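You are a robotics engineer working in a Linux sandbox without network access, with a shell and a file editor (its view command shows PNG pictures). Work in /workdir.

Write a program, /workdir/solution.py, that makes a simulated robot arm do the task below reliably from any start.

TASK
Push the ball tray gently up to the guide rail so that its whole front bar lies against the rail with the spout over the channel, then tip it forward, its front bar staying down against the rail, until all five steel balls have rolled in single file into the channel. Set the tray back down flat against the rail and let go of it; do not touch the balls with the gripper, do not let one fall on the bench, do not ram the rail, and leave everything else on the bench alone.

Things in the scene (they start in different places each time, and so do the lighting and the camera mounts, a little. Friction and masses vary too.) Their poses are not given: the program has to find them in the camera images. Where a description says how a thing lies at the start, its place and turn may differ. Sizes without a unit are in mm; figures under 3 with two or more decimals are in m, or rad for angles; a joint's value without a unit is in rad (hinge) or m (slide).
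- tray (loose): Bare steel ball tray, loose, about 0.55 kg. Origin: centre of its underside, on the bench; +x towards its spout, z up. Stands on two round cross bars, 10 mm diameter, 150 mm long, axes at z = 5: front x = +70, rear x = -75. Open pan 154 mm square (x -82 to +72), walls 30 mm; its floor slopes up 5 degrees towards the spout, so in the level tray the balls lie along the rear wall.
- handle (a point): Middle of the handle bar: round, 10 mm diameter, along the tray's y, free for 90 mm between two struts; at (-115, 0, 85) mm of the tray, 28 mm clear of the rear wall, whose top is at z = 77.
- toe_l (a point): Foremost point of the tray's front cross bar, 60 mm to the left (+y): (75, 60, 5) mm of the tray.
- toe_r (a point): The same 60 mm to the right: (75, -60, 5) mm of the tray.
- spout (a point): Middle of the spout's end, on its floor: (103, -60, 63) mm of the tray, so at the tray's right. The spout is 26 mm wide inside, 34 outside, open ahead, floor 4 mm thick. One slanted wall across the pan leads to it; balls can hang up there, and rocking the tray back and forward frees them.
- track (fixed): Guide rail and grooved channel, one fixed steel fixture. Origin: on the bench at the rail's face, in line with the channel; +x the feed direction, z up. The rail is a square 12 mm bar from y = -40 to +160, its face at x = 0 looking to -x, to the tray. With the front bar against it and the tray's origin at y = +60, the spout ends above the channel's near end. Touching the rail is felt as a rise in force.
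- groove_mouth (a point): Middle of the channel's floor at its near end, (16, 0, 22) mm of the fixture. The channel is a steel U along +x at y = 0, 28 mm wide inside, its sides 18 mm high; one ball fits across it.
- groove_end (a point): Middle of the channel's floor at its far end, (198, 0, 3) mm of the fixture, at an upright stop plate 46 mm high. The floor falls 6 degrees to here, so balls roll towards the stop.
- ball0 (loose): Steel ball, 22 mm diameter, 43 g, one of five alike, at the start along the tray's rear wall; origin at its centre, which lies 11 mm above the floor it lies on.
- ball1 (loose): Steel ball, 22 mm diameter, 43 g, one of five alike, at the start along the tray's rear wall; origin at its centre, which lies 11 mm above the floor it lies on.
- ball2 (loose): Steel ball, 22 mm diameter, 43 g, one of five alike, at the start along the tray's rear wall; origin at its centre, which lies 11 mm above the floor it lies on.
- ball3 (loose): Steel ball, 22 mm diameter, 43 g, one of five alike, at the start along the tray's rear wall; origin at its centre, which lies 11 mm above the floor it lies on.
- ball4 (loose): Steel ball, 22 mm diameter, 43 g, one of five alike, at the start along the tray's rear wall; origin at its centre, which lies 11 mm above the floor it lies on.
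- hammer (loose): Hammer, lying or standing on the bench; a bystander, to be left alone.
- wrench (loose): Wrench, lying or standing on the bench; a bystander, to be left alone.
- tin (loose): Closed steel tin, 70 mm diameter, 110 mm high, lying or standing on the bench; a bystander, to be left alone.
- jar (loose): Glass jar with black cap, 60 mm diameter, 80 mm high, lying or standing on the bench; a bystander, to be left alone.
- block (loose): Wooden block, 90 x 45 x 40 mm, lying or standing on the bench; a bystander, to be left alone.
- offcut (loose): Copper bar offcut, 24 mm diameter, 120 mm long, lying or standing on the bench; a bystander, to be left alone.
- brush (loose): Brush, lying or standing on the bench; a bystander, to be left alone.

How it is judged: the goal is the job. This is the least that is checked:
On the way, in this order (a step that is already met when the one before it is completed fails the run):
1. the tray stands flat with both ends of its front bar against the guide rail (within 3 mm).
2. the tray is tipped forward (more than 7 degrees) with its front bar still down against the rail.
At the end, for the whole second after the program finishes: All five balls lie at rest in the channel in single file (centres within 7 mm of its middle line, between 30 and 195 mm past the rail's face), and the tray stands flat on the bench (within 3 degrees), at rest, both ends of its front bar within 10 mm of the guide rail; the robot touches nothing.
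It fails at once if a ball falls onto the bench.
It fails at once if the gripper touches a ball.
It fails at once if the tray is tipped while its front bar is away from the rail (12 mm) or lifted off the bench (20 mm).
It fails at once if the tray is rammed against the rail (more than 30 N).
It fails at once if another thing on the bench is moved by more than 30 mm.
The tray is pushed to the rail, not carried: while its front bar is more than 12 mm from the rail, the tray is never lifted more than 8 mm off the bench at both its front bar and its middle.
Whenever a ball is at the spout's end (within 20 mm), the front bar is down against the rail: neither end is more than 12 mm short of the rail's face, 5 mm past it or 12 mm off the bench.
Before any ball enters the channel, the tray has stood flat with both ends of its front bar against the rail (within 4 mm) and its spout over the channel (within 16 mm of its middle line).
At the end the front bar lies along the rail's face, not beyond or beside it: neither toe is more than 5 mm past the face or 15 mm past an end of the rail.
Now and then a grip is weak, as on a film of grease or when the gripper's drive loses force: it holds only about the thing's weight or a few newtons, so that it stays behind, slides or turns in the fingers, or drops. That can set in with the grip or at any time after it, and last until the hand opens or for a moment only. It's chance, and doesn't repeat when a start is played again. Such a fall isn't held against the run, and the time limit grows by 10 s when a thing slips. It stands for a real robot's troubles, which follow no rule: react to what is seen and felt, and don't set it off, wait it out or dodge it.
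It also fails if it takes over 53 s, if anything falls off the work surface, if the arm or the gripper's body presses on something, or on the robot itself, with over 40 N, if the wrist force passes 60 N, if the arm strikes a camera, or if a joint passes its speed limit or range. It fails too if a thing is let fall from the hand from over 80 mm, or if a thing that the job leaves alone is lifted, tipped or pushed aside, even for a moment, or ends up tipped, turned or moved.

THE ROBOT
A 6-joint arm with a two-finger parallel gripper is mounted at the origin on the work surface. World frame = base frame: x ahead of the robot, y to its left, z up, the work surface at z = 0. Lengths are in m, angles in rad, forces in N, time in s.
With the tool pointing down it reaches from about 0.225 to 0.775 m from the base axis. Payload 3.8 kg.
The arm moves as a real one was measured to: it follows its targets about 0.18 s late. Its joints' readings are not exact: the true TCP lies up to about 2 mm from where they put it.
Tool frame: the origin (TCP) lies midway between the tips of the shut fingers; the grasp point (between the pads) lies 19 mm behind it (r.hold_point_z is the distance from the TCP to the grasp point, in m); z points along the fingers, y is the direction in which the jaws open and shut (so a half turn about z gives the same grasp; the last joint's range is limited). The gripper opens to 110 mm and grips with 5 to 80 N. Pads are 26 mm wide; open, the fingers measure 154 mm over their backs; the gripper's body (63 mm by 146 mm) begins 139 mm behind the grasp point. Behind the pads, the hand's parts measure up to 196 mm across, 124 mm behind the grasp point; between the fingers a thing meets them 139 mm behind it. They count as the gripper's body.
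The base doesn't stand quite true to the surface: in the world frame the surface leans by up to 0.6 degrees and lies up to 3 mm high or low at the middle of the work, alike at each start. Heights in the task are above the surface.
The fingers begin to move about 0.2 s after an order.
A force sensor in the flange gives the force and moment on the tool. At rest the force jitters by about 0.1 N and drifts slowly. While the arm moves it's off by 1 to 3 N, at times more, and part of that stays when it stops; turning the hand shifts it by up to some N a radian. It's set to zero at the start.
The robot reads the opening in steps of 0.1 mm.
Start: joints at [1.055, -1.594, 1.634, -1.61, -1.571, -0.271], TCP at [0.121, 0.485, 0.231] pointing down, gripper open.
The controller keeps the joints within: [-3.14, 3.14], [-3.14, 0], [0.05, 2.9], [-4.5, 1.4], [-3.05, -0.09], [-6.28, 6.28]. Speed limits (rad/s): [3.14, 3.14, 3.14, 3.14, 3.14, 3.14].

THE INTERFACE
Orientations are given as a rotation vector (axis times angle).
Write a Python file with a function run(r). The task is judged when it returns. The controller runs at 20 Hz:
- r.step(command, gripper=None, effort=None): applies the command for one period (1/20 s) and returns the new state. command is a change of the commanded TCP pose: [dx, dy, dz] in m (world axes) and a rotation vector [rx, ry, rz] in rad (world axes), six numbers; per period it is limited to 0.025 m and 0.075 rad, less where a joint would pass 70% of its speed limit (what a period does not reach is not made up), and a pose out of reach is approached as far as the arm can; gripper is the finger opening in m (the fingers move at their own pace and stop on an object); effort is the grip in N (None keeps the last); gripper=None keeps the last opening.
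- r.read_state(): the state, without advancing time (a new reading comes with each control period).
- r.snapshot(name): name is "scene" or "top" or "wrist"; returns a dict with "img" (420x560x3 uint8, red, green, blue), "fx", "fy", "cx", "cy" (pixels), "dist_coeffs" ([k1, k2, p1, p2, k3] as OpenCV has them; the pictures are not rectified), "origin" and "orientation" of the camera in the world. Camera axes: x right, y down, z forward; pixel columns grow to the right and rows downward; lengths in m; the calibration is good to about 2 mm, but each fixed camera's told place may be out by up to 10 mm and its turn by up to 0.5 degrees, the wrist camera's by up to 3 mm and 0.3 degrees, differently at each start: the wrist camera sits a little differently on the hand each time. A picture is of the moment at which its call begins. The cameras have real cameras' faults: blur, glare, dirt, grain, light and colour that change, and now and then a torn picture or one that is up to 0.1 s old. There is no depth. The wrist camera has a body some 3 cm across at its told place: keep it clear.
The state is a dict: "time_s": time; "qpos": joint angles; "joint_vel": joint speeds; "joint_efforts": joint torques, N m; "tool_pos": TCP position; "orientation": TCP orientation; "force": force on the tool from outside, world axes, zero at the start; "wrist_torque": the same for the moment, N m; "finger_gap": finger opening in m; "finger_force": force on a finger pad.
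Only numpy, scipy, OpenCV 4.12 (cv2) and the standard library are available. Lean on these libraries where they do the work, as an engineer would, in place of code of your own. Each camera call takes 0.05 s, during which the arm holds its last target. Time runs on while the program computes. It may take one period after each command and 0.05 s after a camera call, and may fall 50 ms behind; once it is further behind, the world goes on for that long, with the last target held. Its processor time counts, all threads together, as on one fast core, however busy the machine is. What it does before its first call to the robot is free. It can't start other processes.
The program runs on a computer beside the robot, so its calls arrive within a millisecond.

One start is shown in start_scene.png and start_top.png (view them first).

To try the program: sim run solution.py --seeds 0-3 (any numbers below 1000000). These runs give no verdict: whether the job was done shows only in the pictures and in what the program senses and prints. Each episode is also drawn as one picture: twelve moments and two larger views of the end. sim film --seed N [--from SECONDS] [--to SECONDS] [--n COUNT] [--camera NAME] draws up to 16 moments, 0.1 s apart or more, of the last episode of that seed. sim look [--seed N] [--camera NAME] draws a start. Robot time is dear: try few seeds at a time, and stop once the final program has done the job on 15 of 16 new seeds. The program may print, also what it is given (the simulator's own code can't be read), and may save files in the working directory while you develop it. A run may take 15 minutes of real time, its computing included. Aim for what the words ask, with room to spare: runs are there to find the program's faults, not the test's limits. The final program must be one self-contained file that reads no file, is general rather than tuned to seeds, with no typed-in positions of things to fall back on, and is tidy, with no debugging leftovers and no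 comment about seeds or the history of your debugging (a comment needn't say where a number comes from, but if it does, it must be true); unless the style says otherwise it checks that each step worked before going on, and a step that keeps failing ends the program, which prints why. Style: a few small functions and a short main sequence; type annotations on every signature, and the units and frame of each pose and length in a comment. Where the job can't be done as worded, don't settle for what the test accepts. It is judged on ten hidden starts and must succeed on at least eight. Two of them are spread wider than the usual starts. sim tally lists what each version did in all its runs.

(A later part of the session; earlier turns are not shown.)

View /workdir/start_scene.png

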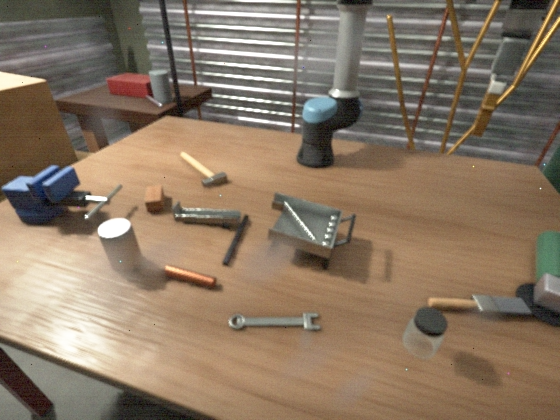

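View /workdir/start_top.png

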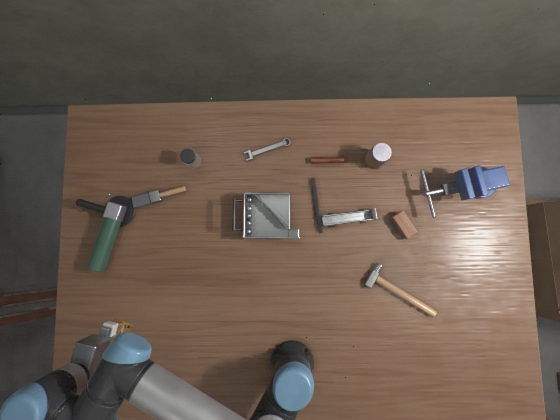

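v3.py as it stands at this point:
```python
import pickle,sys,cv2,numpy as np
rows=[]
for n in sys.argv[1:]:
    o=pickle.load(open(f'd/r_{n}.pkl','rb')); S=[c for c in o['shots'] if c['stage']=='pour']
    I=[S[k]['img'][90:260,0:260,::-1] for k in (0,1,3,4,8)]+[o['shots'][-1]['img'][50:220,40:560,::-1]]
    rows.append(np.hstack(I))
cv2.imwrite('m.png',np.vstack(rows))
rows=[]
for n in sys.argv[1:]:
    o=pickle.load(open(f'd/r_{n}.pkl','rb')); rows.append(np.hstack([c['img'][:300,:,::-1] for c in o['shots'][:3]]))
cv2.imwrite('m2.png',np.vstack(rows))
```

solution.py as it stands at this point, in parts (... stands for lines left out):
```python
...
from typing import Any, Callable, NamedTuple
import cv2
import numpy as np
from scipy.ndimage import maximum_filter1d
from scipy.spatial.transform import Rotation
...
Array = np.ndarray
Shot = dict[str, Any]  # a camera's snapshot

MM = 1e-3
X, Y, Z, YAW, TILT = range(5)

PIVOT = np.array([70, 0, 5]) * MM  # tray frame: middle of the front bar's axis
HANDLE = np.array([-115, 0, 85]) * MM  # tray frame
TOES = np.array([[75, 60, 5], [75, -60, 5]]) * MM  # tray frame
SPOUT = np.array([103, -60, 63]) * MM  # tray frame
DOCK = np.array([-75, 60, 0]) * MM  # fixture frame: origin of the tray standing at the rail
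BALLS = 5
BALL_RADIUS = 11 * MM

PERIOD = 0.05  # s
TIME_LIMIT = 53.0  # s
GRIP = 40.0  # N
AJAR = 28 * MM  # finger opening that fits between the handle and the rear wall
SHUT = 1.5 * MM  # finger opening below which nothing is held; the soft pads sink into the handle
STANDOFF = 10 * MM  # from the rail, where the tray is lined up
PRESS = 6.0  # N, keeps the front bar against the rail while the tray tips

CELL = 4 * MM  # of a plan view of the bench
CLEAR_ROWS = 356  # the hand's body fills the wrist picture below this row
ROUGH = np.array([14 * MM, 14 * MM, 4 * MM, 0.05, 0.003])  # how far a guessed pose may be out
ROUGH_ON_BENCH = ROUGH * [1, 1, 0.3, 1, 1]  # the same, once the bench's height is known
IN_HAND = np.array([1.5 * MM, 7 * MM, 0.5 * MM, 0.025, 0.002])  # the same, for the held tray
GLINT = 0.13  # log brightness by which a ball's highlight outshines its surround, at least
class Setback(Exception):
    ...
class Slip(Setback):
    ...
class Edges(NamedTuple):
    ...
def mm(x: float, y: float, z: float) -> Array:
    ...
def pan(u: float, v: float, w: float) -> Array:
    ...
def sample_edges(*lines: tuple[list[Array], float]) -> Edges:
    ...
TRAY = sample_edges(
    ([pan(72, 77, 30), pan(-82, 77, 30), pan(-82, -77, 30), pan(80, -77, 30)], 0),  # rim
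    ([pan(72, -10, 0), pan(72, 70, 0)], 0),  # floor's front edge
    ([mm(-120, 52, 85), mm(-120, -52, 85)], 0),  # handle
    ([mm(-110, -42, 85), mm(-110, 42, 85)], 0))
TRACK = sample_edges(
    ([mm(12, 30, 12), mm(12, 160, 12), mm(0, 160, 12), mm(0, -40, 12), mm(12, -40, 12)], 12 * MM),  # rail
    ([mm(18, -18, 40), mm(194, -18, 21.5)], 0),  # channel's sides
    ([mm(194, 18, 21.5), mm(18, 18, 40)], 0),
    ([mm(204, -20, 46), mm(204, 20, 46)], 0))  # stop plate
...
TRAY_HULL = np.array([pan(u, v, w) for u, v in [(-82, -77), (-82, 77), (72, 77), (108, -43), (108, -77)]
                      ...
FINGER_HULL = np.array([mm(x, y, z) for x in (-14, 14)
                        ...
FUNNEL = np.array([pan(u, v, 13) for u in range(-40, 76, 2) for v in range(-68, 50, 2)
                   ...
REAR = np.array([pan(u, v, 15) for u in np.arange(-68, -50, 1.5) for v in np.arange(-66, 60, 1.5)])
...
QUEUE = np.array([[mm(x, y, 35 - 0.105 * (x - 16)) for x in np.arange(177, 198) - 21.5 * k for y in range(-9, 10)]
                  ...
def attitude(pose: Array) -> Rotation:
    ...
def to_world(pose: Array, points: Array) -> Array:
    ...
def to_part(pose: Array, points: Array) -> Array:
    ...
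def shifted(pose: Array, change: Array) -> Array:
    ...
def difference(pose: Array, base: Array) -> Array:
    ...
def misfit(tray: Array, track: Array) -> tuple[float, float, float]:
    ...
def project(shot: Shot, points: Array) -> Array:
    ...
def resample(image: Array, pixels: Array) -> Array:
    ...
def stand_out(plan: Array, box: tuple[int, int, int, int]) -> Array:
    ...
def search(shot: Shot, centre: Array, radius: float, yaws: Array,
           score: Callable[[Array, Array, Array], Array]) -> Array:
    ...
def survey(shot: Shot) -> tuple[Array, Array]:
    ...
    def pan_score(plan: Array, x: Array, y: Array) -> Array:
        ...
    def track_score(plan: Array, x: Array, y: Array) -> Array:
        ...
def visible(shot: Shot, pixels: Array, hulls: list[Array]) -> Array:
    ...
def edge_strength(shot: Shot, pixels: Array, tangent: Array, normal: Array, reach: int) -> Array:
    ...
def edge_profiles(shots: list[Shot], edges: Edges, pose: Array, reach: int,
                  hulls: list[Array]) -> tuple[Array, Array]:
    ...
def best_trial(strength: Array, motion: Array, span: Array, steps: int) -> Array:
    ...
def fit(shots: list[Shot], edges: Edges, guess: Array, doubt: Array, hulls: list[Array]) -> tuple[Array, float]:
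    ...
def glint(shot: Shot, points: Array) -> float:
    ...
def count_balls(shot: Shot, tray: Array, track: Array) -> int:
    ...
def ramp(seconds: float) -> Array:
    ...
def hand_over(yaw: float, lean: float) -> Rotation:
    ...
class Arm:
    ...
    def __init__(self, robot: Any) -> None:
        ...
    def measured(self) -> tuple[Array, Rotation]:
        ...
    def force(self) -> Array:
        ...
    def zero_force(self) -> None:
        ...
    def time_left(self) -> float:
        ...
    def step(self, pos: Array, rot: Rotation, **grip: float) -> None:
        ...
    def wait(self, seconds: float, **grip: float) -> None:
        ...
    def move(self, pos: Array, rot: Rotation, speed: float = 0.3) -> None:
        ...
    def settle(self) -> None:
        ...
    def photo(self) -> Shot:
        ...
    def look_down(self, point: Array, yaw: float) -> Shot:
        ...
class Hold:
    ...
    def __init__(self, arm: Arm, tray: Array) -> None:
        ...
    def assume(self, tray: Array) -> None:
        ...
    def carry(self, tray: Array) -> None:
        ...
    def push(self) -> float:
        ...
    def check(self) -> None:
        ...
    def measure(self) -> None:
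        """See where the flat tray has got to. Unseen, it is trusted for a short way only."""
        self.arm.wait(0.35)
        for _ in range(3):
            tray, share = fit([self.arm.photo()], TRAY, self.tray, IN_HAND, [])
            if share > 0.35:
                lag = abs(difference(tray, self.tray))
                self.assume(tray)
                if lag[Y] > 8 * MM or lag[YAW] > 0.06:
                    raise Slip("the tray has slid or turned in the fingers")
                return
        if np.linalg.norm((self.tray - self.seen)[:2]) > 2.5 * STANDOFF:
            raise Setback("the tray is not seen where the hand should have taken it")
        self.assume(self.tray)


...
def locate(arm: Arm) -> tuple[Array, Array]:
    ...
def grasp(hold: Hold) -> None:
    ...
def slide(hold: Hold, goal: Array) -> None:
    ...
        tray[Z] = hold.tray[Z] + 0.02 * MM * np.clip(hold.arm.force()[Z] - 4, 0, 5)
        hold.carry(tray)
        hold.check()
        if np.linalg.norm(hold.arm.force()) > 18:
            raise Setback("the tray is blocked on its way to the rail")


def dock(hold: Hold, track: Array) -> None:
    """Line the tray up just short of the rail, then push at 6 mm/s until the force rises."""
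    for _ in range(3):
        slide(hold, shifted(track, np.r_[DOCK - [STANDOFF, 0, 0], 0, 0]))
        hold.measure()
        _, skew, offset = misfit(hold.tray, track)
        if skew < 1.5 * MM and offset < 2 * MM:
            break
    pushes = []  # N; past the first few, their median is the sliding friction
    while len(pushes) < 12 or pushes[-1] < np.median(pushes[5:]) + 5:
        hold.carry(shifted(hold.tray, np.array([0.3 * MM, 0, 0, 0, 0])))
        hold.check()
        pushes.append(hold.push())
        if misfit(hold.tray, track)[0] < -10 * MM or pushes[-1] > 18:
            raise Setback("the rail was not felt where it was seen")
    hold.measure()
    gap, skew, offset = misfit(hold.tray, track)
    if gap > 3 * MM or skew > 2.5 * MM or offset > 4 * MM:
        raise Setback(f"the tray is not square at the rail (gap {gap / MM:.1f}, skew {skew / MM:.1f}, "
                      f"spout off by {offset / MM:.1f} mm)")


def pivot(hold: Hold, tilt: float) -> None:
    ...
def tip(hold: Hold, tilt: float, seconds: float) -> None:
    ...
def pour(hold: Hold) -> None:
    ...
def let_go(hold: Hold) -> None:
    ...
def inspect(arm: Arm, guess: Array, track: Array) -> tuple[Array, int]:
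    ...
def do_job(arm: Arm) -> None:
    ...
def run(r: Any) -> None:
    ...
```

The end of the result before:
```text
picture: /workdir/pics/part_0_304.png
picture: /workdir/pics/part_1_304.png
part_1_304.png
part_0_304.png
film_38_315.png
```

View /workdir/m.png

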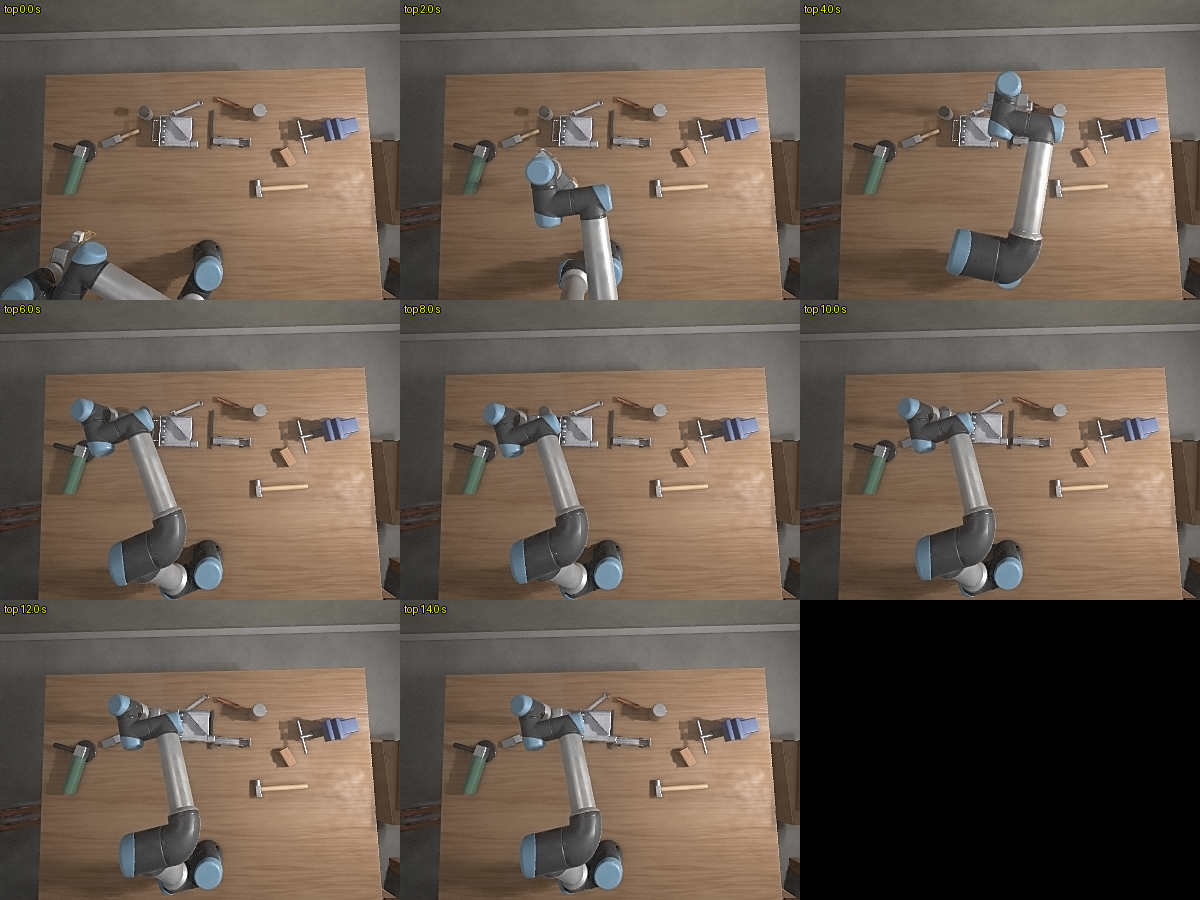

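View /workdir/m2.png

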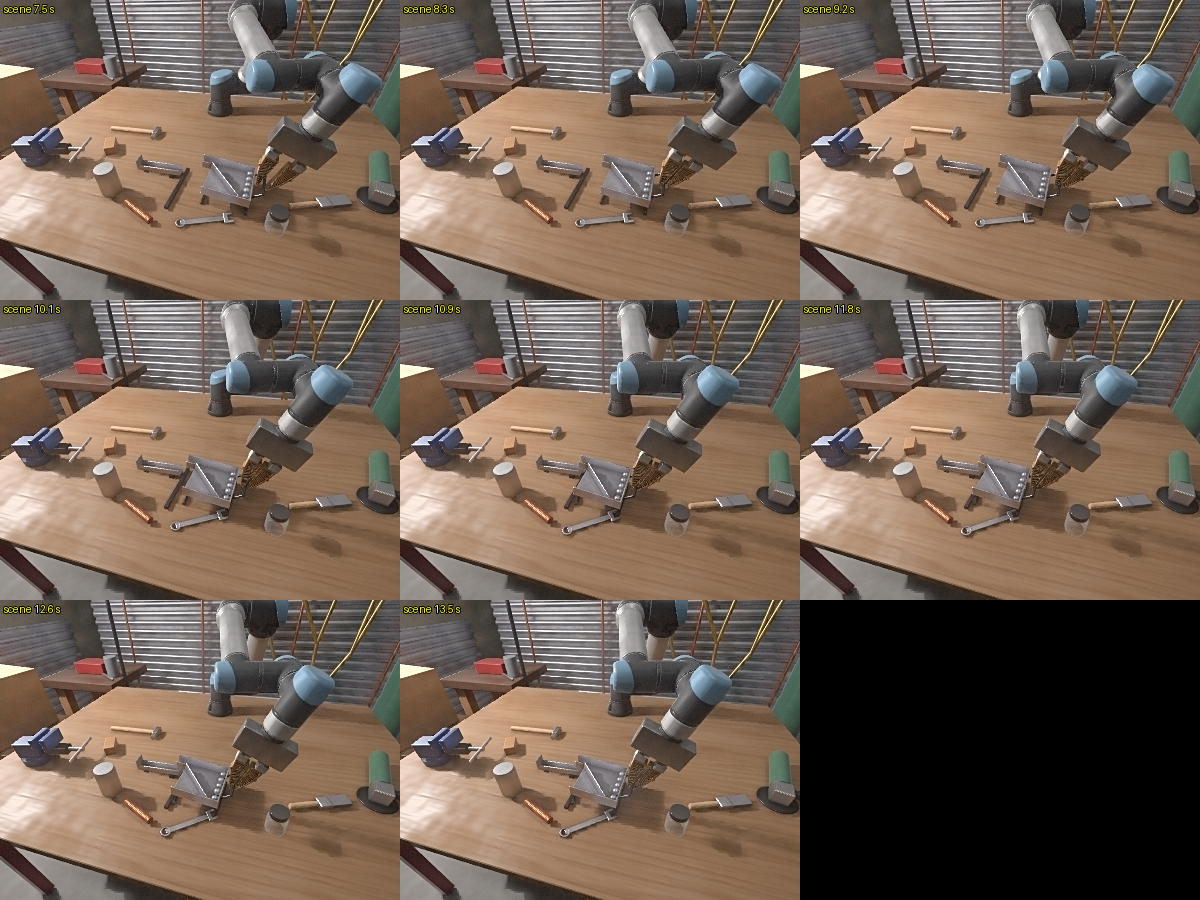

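```bash
cd /workdir; (cat solution.py hook.py; cat <<'E'
def do_job(arm):
    _L['top']=arm.robot.snapshot('top'); _L['scene']=arm.robot.snapshot('scene'); locate(arm)
E
) > dev.py; sim run dev.py --seeds 304,112,136 | tee run5.txt | grep -E "locate|saved"
cat > v7.py <<'E'
exec(open('solution.py').read())
import pickle,sys
x,y=np.mgrid[-330:60:1.,-90:260:1.]; G=np.dstack([x,y,0*x+4])*MM
rows=[]
for n in sys.argv[1:]:
    o=pickle.load(open(f'd/r_{n}.pkl','rb')); tr=o['track']; W=to_world(tr,G.reshape(-1,3)).reshape(G.shape); row=[]
    for c in [o['top'],o['scene']]+o['shots'][:2]:
        im=np.ascontiguousarray(resample(c['img'],project(c,W))[...,::-1].transpose(1,0,2))
        for p,col in((o['tray'],(0,255,0)),(shifted(tr,np.r_[DOCK,0,0]),(0,0,255))):
            for bx in(70,-75):
                q=to_part(tr,to_world(p,np.array([mm(bx+a,b,5) for a,b in[(-5,-75),(5,-75),(5,75),(-5,75)]])))[:,:2]*1e3+[330,90]
                cv2.polylines(im,[q.round().astype(np.int32)],True,col)
        row.append(im[::-1])
    rows.append(np.hstack(row))
cv2.imwrite('m.png',np.vstack(rows))
E
python3 v7.py $(grep saved run5.txt | awk '{print $2}')
python3 - <<'E'
import cv2,numpy as np,glob
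F=[f for f in sorted(glob.glob('/workdir/pics/film_*.png')) if not f[-7:-5] in('30','31') and int(f.split('_')[1])>2 and not f.endswith(('_112.png','_136.png'))]
I=[]
for f in F:
    im=cv2.imread(f); a=im[60:225,0:300]; b=im[510:675,900:1200]; d=cv2.absdiff(a,b); d=cv2.add(d,d); cv2.putText(d,f[-7:-4],(5,160),0,.5,(0,255,0)); I.append(np.hstack([a,d]))
I+=[I[0]*0]*(-len(I)%3)
cv2.imwrite('/workdir/m2.png',np.vstack([np.hstack(I[i:i+3]) for i in range(0,len(I),3)]))
E
```

View /workdir/m.png

View /workdir/m2.png

```text
    locate 0.0-5.0 track [575.5 -24.8  -2.7] -94 rel [-167.    30.1    1.6    1.2   -0. ]
    saved 9ae81eea
    locate 0.0-5.0 track [512.6 -53.5  -1.9] -87 rel [-150.1   81.6    1.     8.2   -0. ]
    saved ccb1c397
    locate 0.0-4.3 track [539.   31.8  -3.6] -94 rel [-128.9   60.6    0.7   -6.8    0. ]
    saved a89cc97d
```

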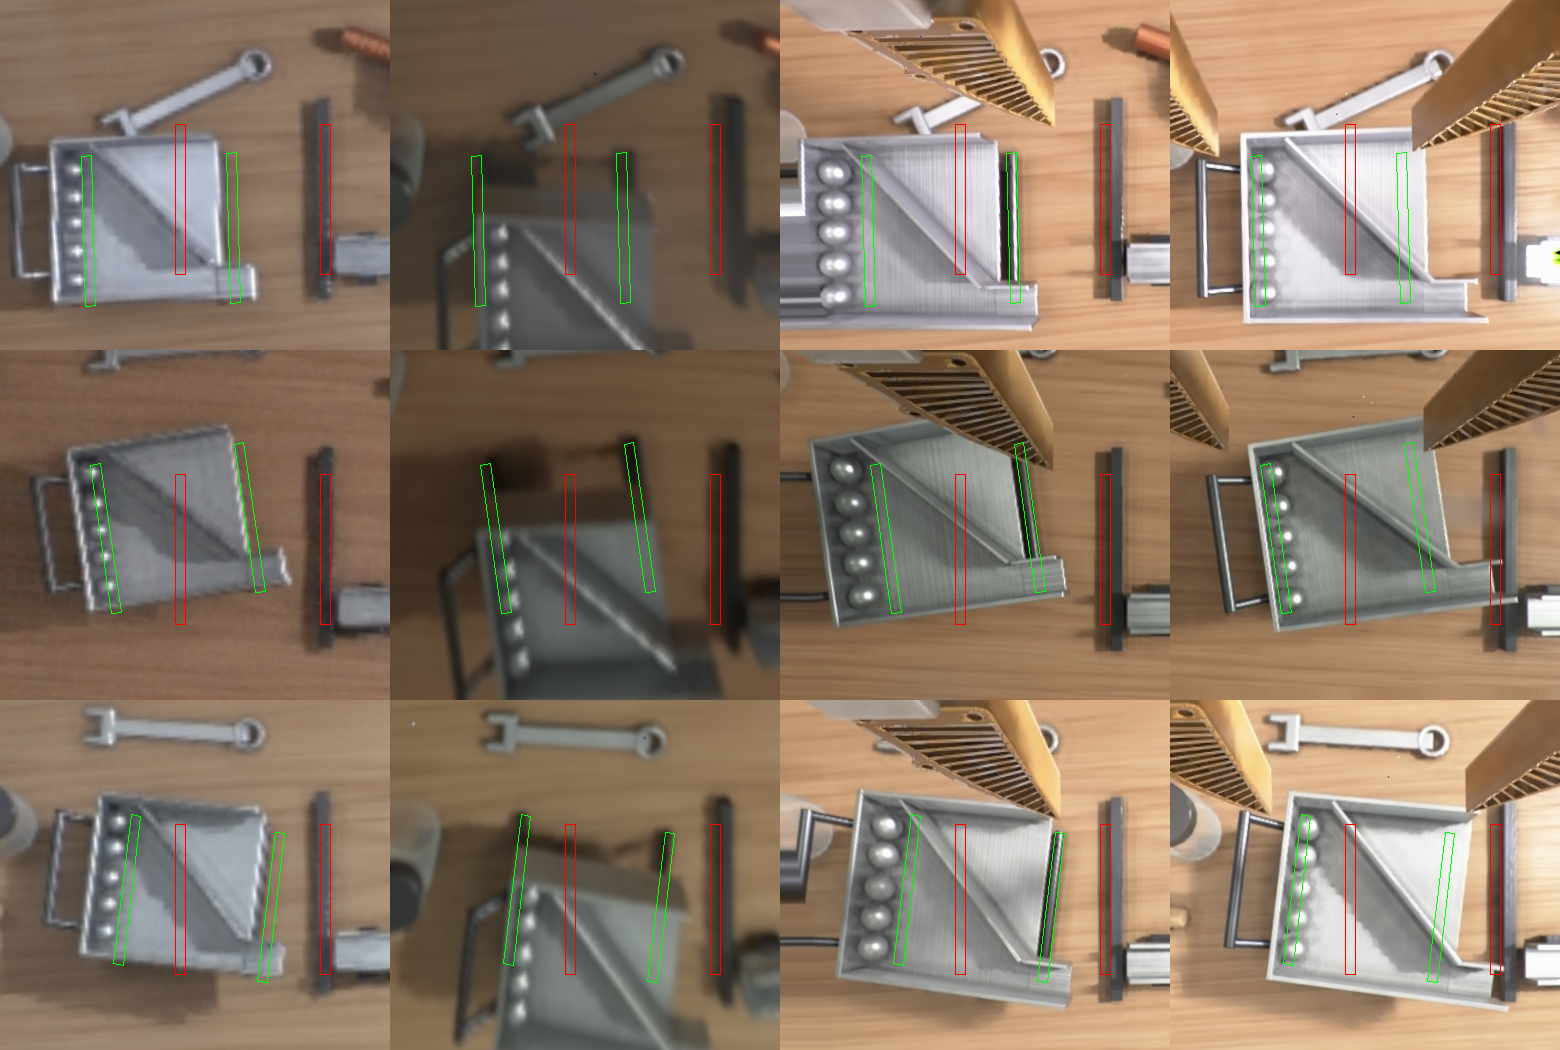

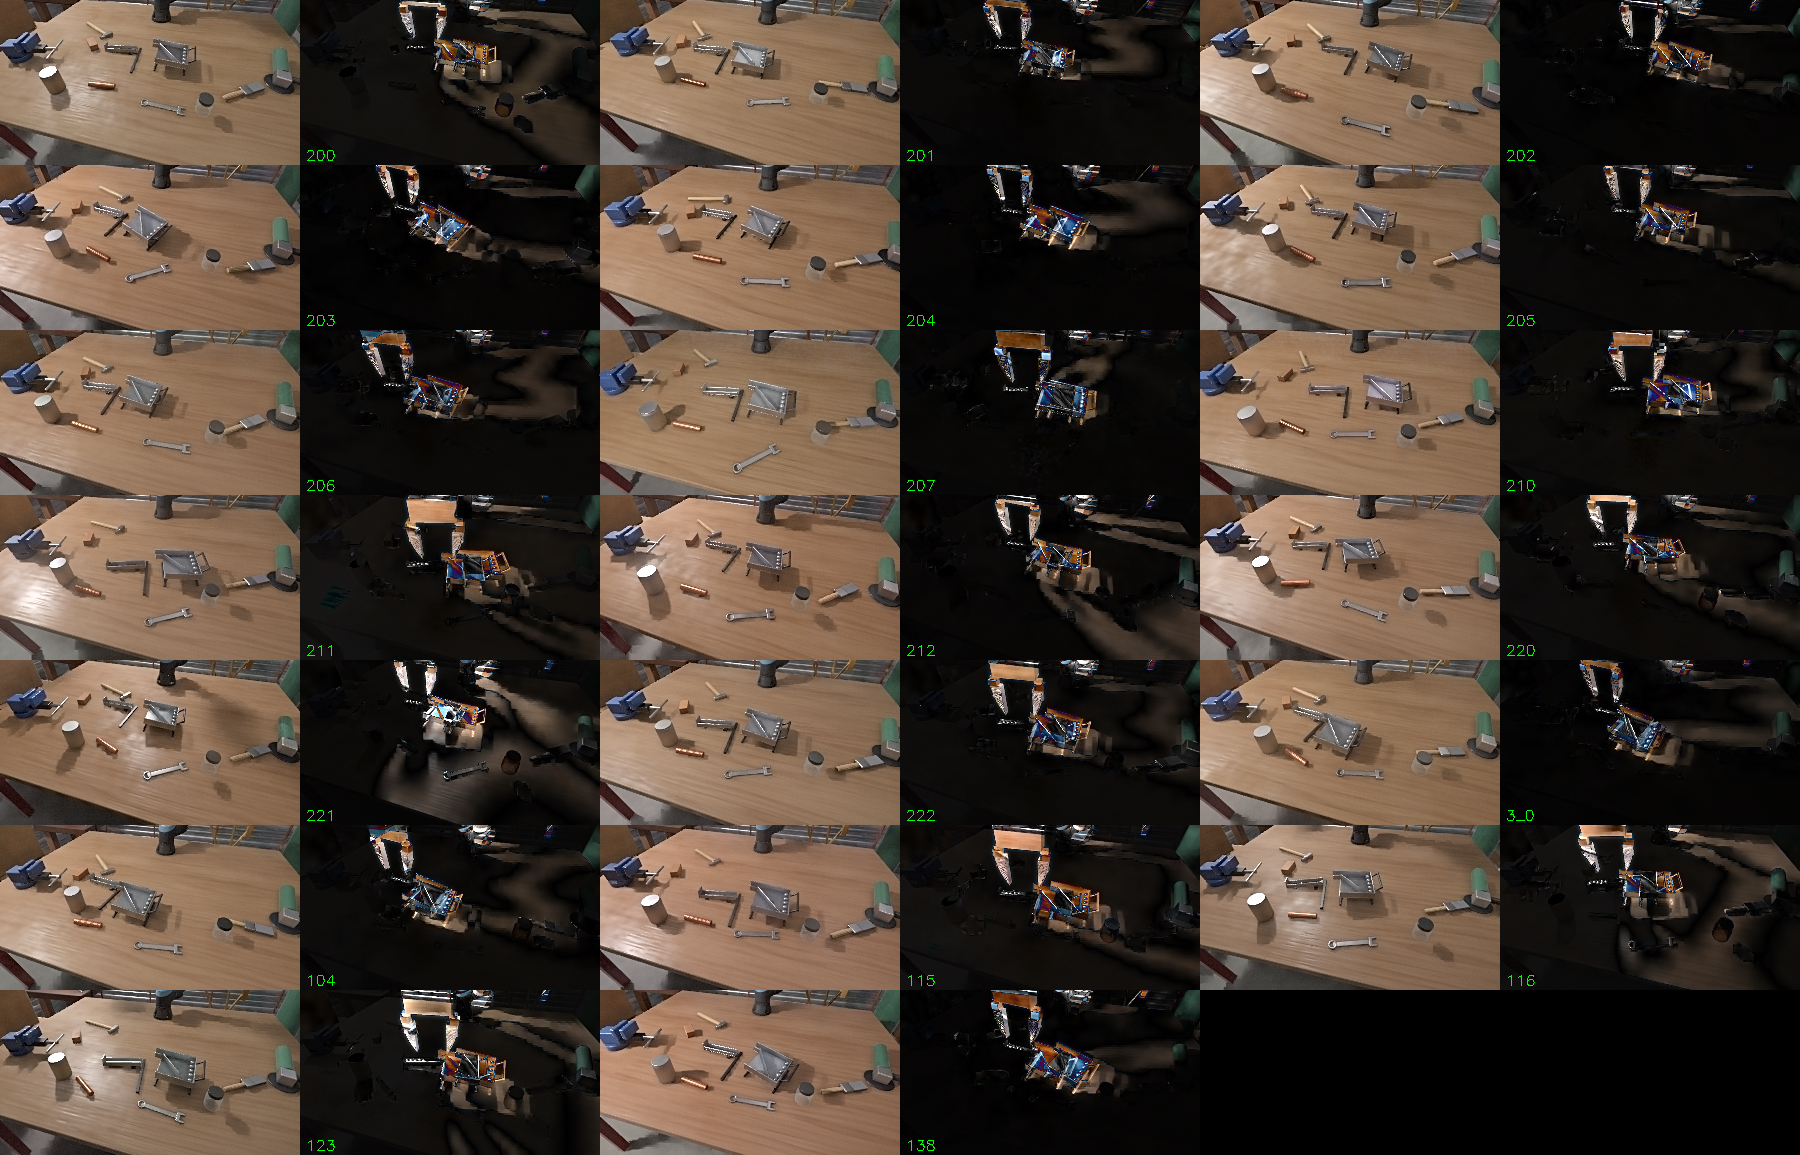

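```bash
cd /workdir; python3 - <<'E'
s=open('solution.py').read()
s=s.replace("STANDOFF = 10 * MM","STANDOFF = 8 * MM").replace("> 2.5 * STANDOFF","> 25 * MM")
s=s.replace("SPOUT = np","BARS = np.array([70, -75]) * MM  # tray frame: x of the front and the rear cross bar\nBAR_LENGTH = 150 * MM\nSPOUT = np")
s=s.replace('''def dock(hold''','''def detour(tray: Array, goal: Array) -> list[Array]:
    """Two poses on the way to a goal pose. Each cross bar moves to the right early but to the left only after
    them, so that the bars do not sweep the bench on the tray's left, where the tools lie."""
    off = difference(tray, goal)
    front, rear = np.minimum(off[Y] + BARS * np.sin(off[YAW]), 0)  # m, to the left of their places at the goal
    sine = (front - rear) / (BARS[0] - BARS[1])
    lead = BAR_LENGTH / 2 * abs(sine)  # m, of the front bar's foremost end
    return [shifted(goal, np.array([x, front - BARS[0] * sine, 0, np.arcsin(sine), 0]))
            for x in (min(0.6 * off[X], -lead), -lead)]


def dock(hold''')
s=s.replace('''    for _ in range(3):
        slide(hold, shifted(track, np.r_[DOCK - [STANDOFF, 0, 0], 0, 0]))
''','''    lined_up = shifted(track, np.r_[DOCK - [STANDOFF, 0, 0], 0, 0])
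    for pose in detour(hold.tray, lined_up):
        slide(hold, pose)
    for _ in range(3):
        slide(hold, lined_up)
''')
open('solution.py','w').write(s)
E
cat solution.py hook.py > dev.py; sim run dev.py --seeds 304,119,134 | tee run6.txt
cat > v8.py <<'E'
import cv2,numpy as np,re,sys
F=re.findall(r'picture: (\S+)',''.join(open(f).read() for f in sys.argv[1:])); I=[];J=[]
for f in F:
    im=cv2.imread(f); a=im[60:225,0:300]; b=im[510:675,900:1200]; d=cv2.absdiff(a,b); d=cv2.add(d,d); cv2.putText(d,f[-7:-4],(5,160),0,.5,(0,255,0)); I.append(np.hstack([a,d]))
    a=im[705:945,40:600].copy(); cv2.putText(a,f[-7:-4],(5,230),0,.7,(0,255,0),2); J.append(cv2.resize(a,None,fx=.8,fy=.8))
I+=[I[0]*0]*(-len(I)%3); J+=[J[0]*0]*(-len(J)%4)
cv2.imwrite('m2.png',np.vstack([np.hstack(I[i:i+3]) for i in range(0,len(I),3)]))
cv2.imwrite('m.png',np.vstack([np.hstack(J[i:i+4]) for i in range(0,len(J),4)]))
E
python3 v8.py run6.txt
```

View /workdir/m2.png

```text
seed 304: ran (25.66 s, 0.21 s of it while the program computed)
  peaks (forces smoothed over 0.04 s; joint_speed as a share of its limit): {'wrist_N': 12.52, 'joint_speed': 0.6}
  printed:
    locate 0.0-4.8 track [575.4 -24.8  -2.4] -94 rel [-167.    30.2    1.5    1.1   -0. ]
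    grasp 4.8-8.1
    dock 8.1-14.7 misfit [-1.   1.   2.5] F [ 3.3 10.  -0.5]
    pour 14.7-18.8 misfit [-1.1  1.   2.6] F [0.7 5.3 1. ]
    let_go 18.8-23.0 tilt -1.0
    inspect 23.0-24.3 misfit [-0.6  0.6  2.5] (5,)
    Done: five balls lie in the channel and the tray stands at the rail.
    glints p0.0 i0.2 i0.59 i0.54 i0.47 i0.44 i0.03
    saved 38d54dd5
seed 119: ran (24.78 s, 0.43 s of it while the program computed)
  peaks (forces smoothed over 0.04 s; joint_speed as a share of its limit): {'wrist_N': 12.18, 'joint_speed': 0.64}
  printed:
    locate 0.0-4.5 track [512.   17.2  -1.5] -100 rel [-133.2   26.3    1.   -11.1    0. ]
    grasp 4.5-8.0
    dock 8.0-13.9 misfit [-0.6  0.   1.3] F [ 5.3 11.2  0.5]
    pour 13.9-18.0 misfit [-0.1  0.   1.3] F [0.9 5.5 1.6]
    let_go 18.0-22.1 tilt -0.6
    inspect 22.1-23.4 misfit [-0.4  0.3  3. ] (5,)
    Done: five balls lie in the channel and the tray stands at the rail.
    glints p0.07 i0.74 i0.77 i0.73 i0.73 i0.75 i0.02
    saved 876ed534
seed 134: ran (24.55 s, 0.5 s of it while the program computed)
  peaks (forces smoothed over 0.04 s; joint_speed as a share of its limit): {'wrist_N': 10.62, 'joint_speed': 0.62}
  printed:
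    locate 0.0-4.8 track [511.   95.1  -4.1] -82 rel [-158.5   81.     1.5    3.4    0.1]
    grasp 4.8-8.2
    dock 8.2-13.7 misfit [-2.9  0.6  1. ] F [ 1.2 10.5  0.5]
    pour 13.7-17.8 misfit [-2.7  0.6  1. ] F [-0.7  5.5  2.3]
    let_go 17.8-21.9 tilt -0.7
    inspect 21.9-23.2 misfit [-0.2  0.8  1.6] (5,)
    Done: five balls lie in the channel and the tray stands at the rail.
    glints p0.0 i0.3 i0.74 i0.83 i0.81 i0.76 i0.0
    saved ccef9556
seed 119 drawn, picture: /workdir/pics/film_44_119.png
seed 134 drawn, picture: /workdir/pics/film_44_134.png
seed 304 drawn, picture: /workdir/pics/film_44_304.png
3 run
```

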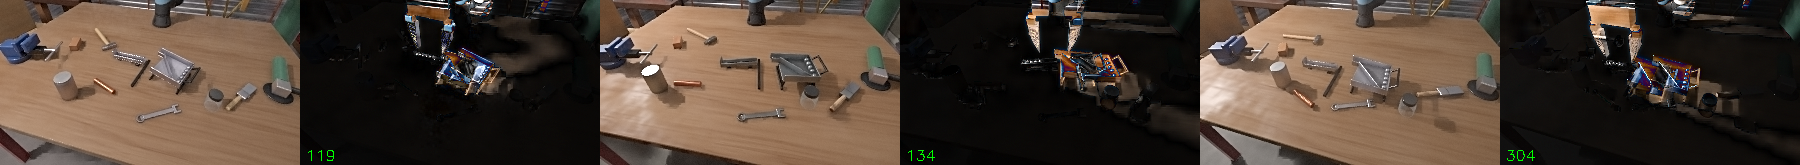

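```bash
cd /workdir; python3 - <<'E'
exec(open('/workdir/solution.py').read())
import pickle,glob
np.set_printoptions(suppress=True,precision=1,linewidth=200)
for n in ['38d54dd5','876ed534','ccef9556','0cc2ce02','dea6c413','8741a397','ff82b850','da64bd53']:
    o=pickle.load(open(f'd/r_{n}.pkl','rb')); out=[]
    for f in o['fits'][3:]:
        q=to_part(o['track'],to_world(f[5],SPOUT)); out.append(f"{o['shots'][f[0][0]]['stage'][0]} y{q[1]*1e3:.1f} a{np.degrees(f[5][3]-o['track'][3]):.1f}")
    print(n,' | '.join(out))
im=cv2.imread('pics/film_44_304.png'); cv2.imwrite('m.png',cv2.resize(np.hstack([im[110:200,100:230],im[560:650,1000:1130]]),None,fx=5,fy=5,interpolation=cv2.INTER_CUBIC))
E
```

View /workdir/m.png

```text
38d54dd5 d y-2.8 a-0.6 | d y-0.1 a-0.1 | d y2.5 a0.5 | i y2.5 a-0.3
876ed534 d y-5.0 a-1.2 | d y-0.7 a-0.2 | d y1.3 a-0.0 | i y3.0 a-0.1
ccef9556 d y-0.6 a-0.1 | d y-1.0 a-0.3 | i y1.6 a-0.4
0cc2ce02 d y-2.4 a-0.6 | d y-2.3 a-0.6 | d y-0.8 a-0.2 | d y2.1 a0.4 | i y2.5 a-0.1
dea6c413 d y-2.3 a-0.5 | d y-1.7 a-0.5 | d y0.5 a-0.1 | i y2.2 a-0.3
8741a397 d y-2.0 a-0.6 | d y-1.8 a-0.5 | d y0.4 a-0.0 | i y0.8 a-0.3
ff82b850 d y-0.4 a-0.0 | d y-0.1 a0.0 | i y1.6 a-0.1
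da64bd53 d y-2.9 a-0.9 | d y-0.5 a-0.1 | d y0.9 a0.2 | i y1.3 a-0.3
```

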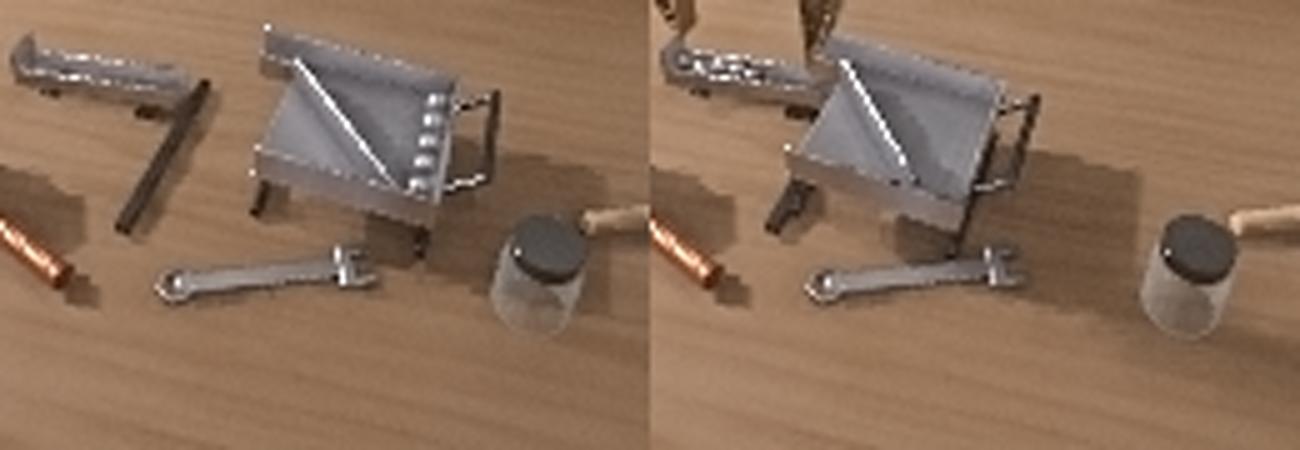

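```bash
cd /workdir; sed -i 's/        if skew < 1.5 \* MM and offset < 2 \* MM:/        if skew < 2 * MM and offset < 3.2 * MM:  # this much is give in the grip, which springs back/; s/or offset > 4 \* MM:/or offset > 5 * MM:/' solution.py; grep -n "offset [<>]" solution.py; sim run solution.py --seeds 400-407 > run7.txt; grep -v -e drawn -e printed run7.txt | sed 's/peaks.*limit)://' | paste - - - | cut -c1-190
```

```text
505:        if skew < 2 * MM and offset < 3.2 * MM:  # this much is give in the grip, which springs back
516:    if gap > 3 * MM or skew > 2.5 * MM or offset > 5 * MM:
seed 400: ran (24.98 s, 0.28 s of it while the program computed)	   {'wrist_N': 13.04, 'joint_speed': 0.65}	    Done: five balls lie in the channel and the tray stands at the rail.
seed 401: ran (23.23 s, 0.23 s of it while the program computed)	   {'wrist_N': 11.63, 'joint_speed': 0.67}	    Done: five balls lie in the channel and the tray stands at the rail.
seed 402: ran (24.31 s, 0.26 s of it while the program computed)	   {'wrist_N': 13.49, 'joint_speed': 0.65}	    Done: five balls lie in the channel and the tray stands at the rail.
seed 403: ran (23.8 s, 0.3 s of it while the program computed)	   {'wrist_N': 13.04, 'joint_speed': 0.65}	    Done: five balls lie in the channel and the tray stands at the rail.
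seed 404: ran (24.22 s, 0.42 s of it while the program computed)	   {'wrist_N': 13.5, 'joint_speed': 0.63}	    Done: five balls lie in the channel and the tray stands at the rail.
seed 405: ran (23.69 s, 0.14 s of it while the program computed)	   {'wrist_N': 13.84, 'joint_speed': 0.62}	    Done: five balls lie in the channel and the tray stands at the rail.
seed 406: ran (24.09 s, 0.39 s of it while the program computed)	   {'wrist_N': 14.0, 'joint_speed': 0.68}	    Done: five balls lie in the channel and the tray stands at the rail.
seed 407: ran (24.54 s, 0.29 s of it while the program computed)	   {'wrist_N': 12.65, 'joint_speed': 0.62}	    Done: five balls lie in the channel and the tray stands at the rail.
8 run
```

```bash
cd /workdir; sim run solution.py --seeds 408-415 > run8.txt; grep -v -e drawn -e printed run8.txt | sed 's/peaks.*limit)://' | cut -c1-150; python3 v8.py run7.txt run8.txt; sim tally | tail -20
```

View /workdir/m.png

View /workdir/m2.png

```text
seed 408: ran (24.42 s, 0.62 s of it while the program computed)
   {'wrist_N': 11.89, 'joint_speed': 0.63}
    Done: five balls lie in the channel and the tray stands at the rail.
seed 409: ran (25.83 s, 0.68 s of it while the program computed)
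   {'wrist_N': 12.26, 'joint_speed': 0.66}
    Done: five balls lie in the channel and the tray stands at the rail.
seed 410: ran (24.08 s, 0.33 s of it while the program computed)
   {'wrist_N': 13.66, 'joint_speed': 0.69}
    Done: five balls lie in the channel and the tray stands at the rail.
seed 411: ran (23.77 s, 0.17 s of it while the program computed)
   {'wrist_N': 9.85, 'joint_speed': 0.65}
    Done: five balls lie in the channel and the tray stands at the rail.
seed 412: ran (24.0 s, 0.55 s of it while the program computed)
   {'wrist_N': 12.12, 'joint_speed': 0.69}
    Done: five balls lie in the channel and the tray stands at the rail.
seed 413: ran (24.53 s, 0.48 s of it while the program computed)
   {'wrist_N': 12.58, 'joint_speed': 0.66}
    Done: five balls lie in the channel and the tray stands at the rail.
seed 414: ran (24.57 s, 0.32 s of it while the program computed)
   {'wrist_N': 13.81, 'joint_speed': 0.66}
    Done: five balls lie in the channel and the tray stands at the rail.
seed 415: ran (23.77 s, 0.52 s of it while the program computed)
   {'wrist_N': 12.88, 'joint_speed': 0.66}
    Done: five balls lie in the channel and the tray stands at the rail.
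8 run
versions 1-1: 1 runs
version 2, e1.py: 1 runs, on seeds 0; peak wrist force 2 N, highest fall 0 mm, largest shift of a thing to be left alone 0 mm
version 3, dev.py: 1 runs, on seeds 0; peak wrist force 14 N, highest fall 23 mm, largest shift of a thing to be left alone 0 mm
version 4, dev.py: 5 runs, on seeds 104,115-116,123,138; peak wrist force 13 N, highest fall 27 mm, largest shift of a thing to be left alone 0 mm
version 5, dev.py: 8 runs, on seeds 200-207; peak wrist force 14 N, highest fall 27 mm, largest shift of a thing to be left alone 0 mm
version 6, dev.py: 1 runs, on seeds 210; peak wrist force 13 N, highest fall 29 mm, largest shift of a thing to be left alone 0 mm
version 7, dev.py: 1 runs, on seeds 211; peak wrist force 20 N, highest fall 27 mm, largest shift of a thing to be left alone 0 mm
version 8, dev.py: 1 runs, on seeds 212; peak wrist force 12 N, highest fall 27 mm, largest shift of a thing to be left alone 0 mm
version 9, dev.py: 3 runs, on seeds 220-222; peak wrist force 14 N, highest fall 27 mm, largest shift of a thing to be left alone 0 mm
version 10, solution.py: 16 runs, on seeds 300-315; peak wrist force 15 N, highest fall 27 mm, largest shift of a thing to be left alone 59 mm
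version 11, dev.py: 3 runs, on seeds 112,136,304; peak wrist force 2 N, highest fall 0 mm, largest shift of a thing to be left alone 0 mm
version 12, dev.py: 3 runs, on seeds 119,134,304; peak wrist force 12 N, highest fall 25 mm, largest shift of a thing to be left alone 0 mm
version 13, solution.py as it stands: 16 runs, on seeds 400-415; peak wrist force 14 N, highest fall 27 mm, largest shift of a thing to be left alone 0 mm
```

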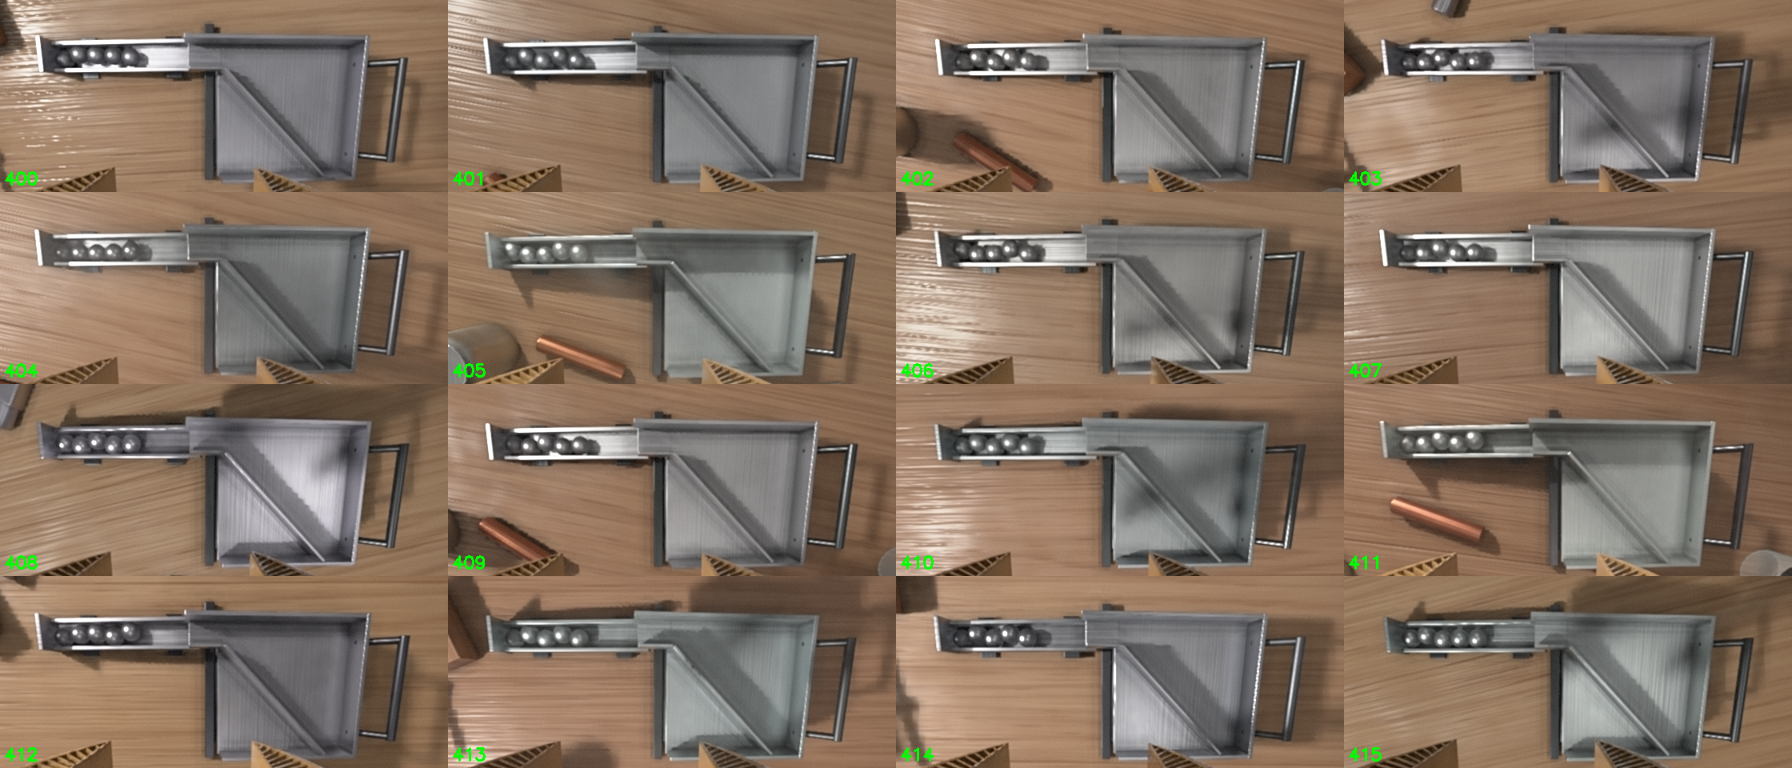

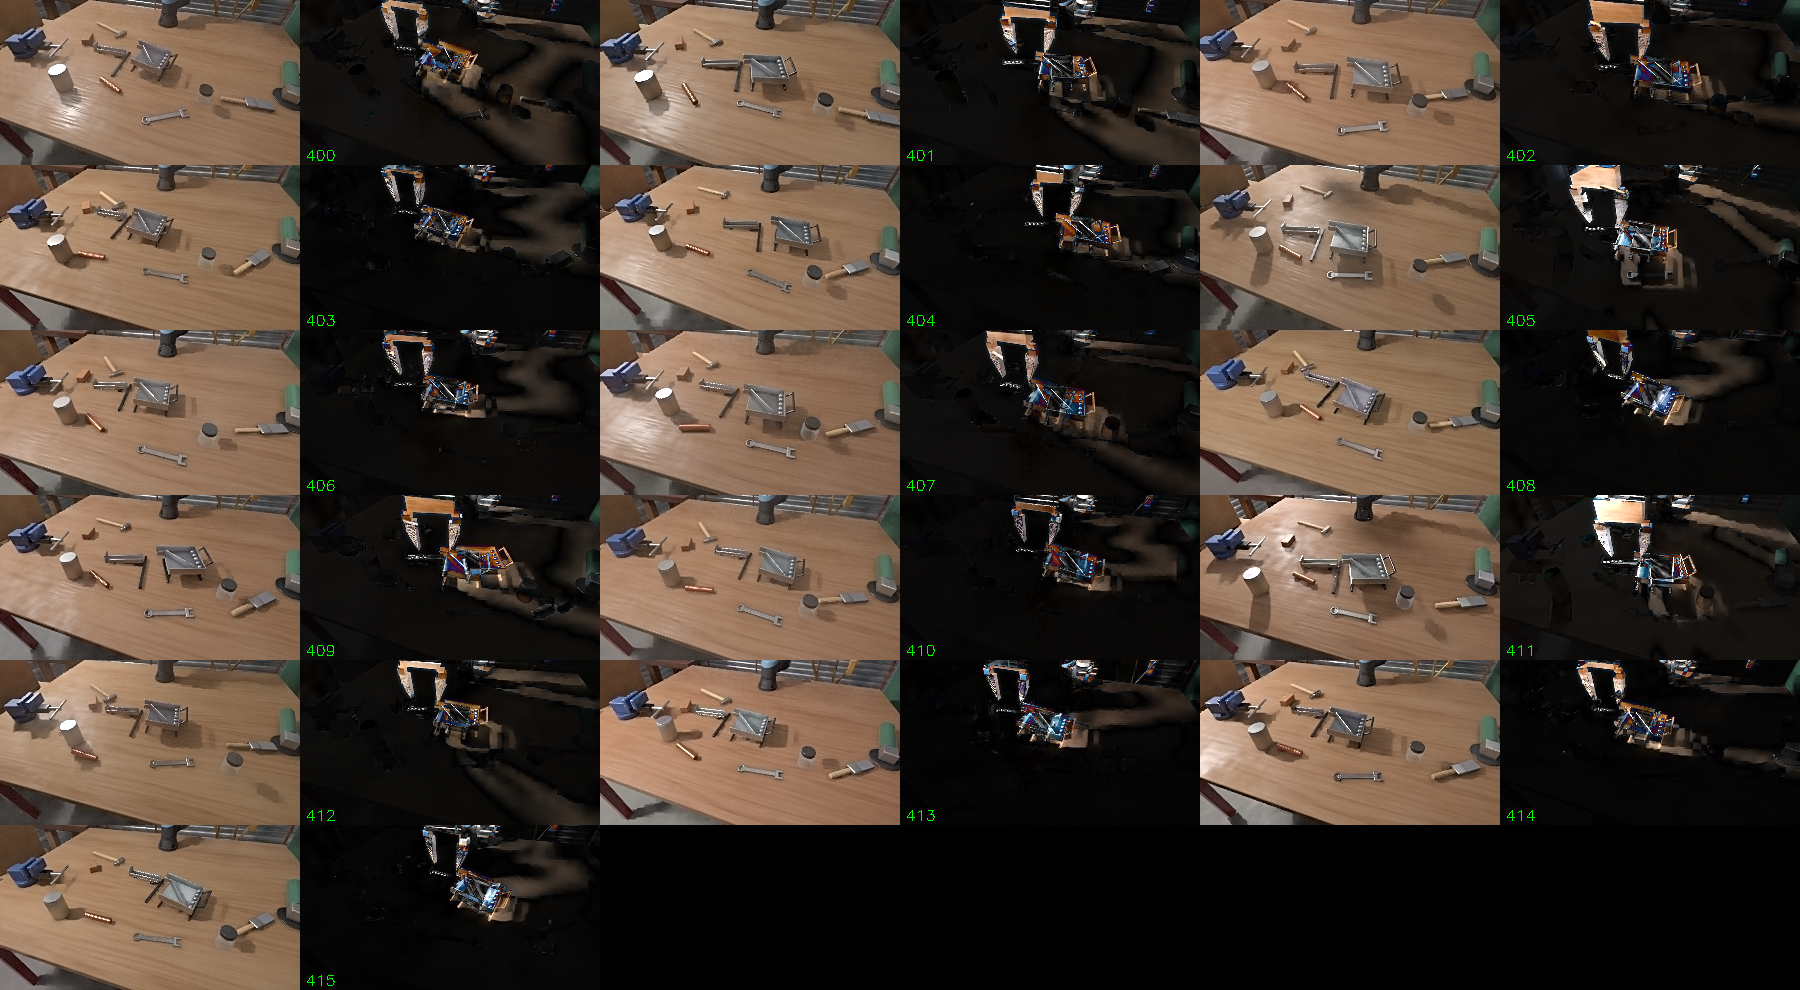

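```bash
cd /workdir; mkdir -p dev && mv d tops e0.py e1.py x1.py dev.py hook.py inj.py lib.py meas*.py p_*.py t_*.py v?.py run?.txt m.png m2.png dev/; rm -rf __pycache__; grep -niE "seed|debug|pickle|open\(" solution.py; wc -l solution.py; ls; sim tally | tail -1
```

```text
615 solution.py
dev
pics
solution.py
start_scene.png
start_top.png
version 13, solution.py as it stands: 16 runs, on seeds 400-415; peak wrist force 14 N, highest fall 27 mm, largest shift of a thing to be left alone 0 mm
```

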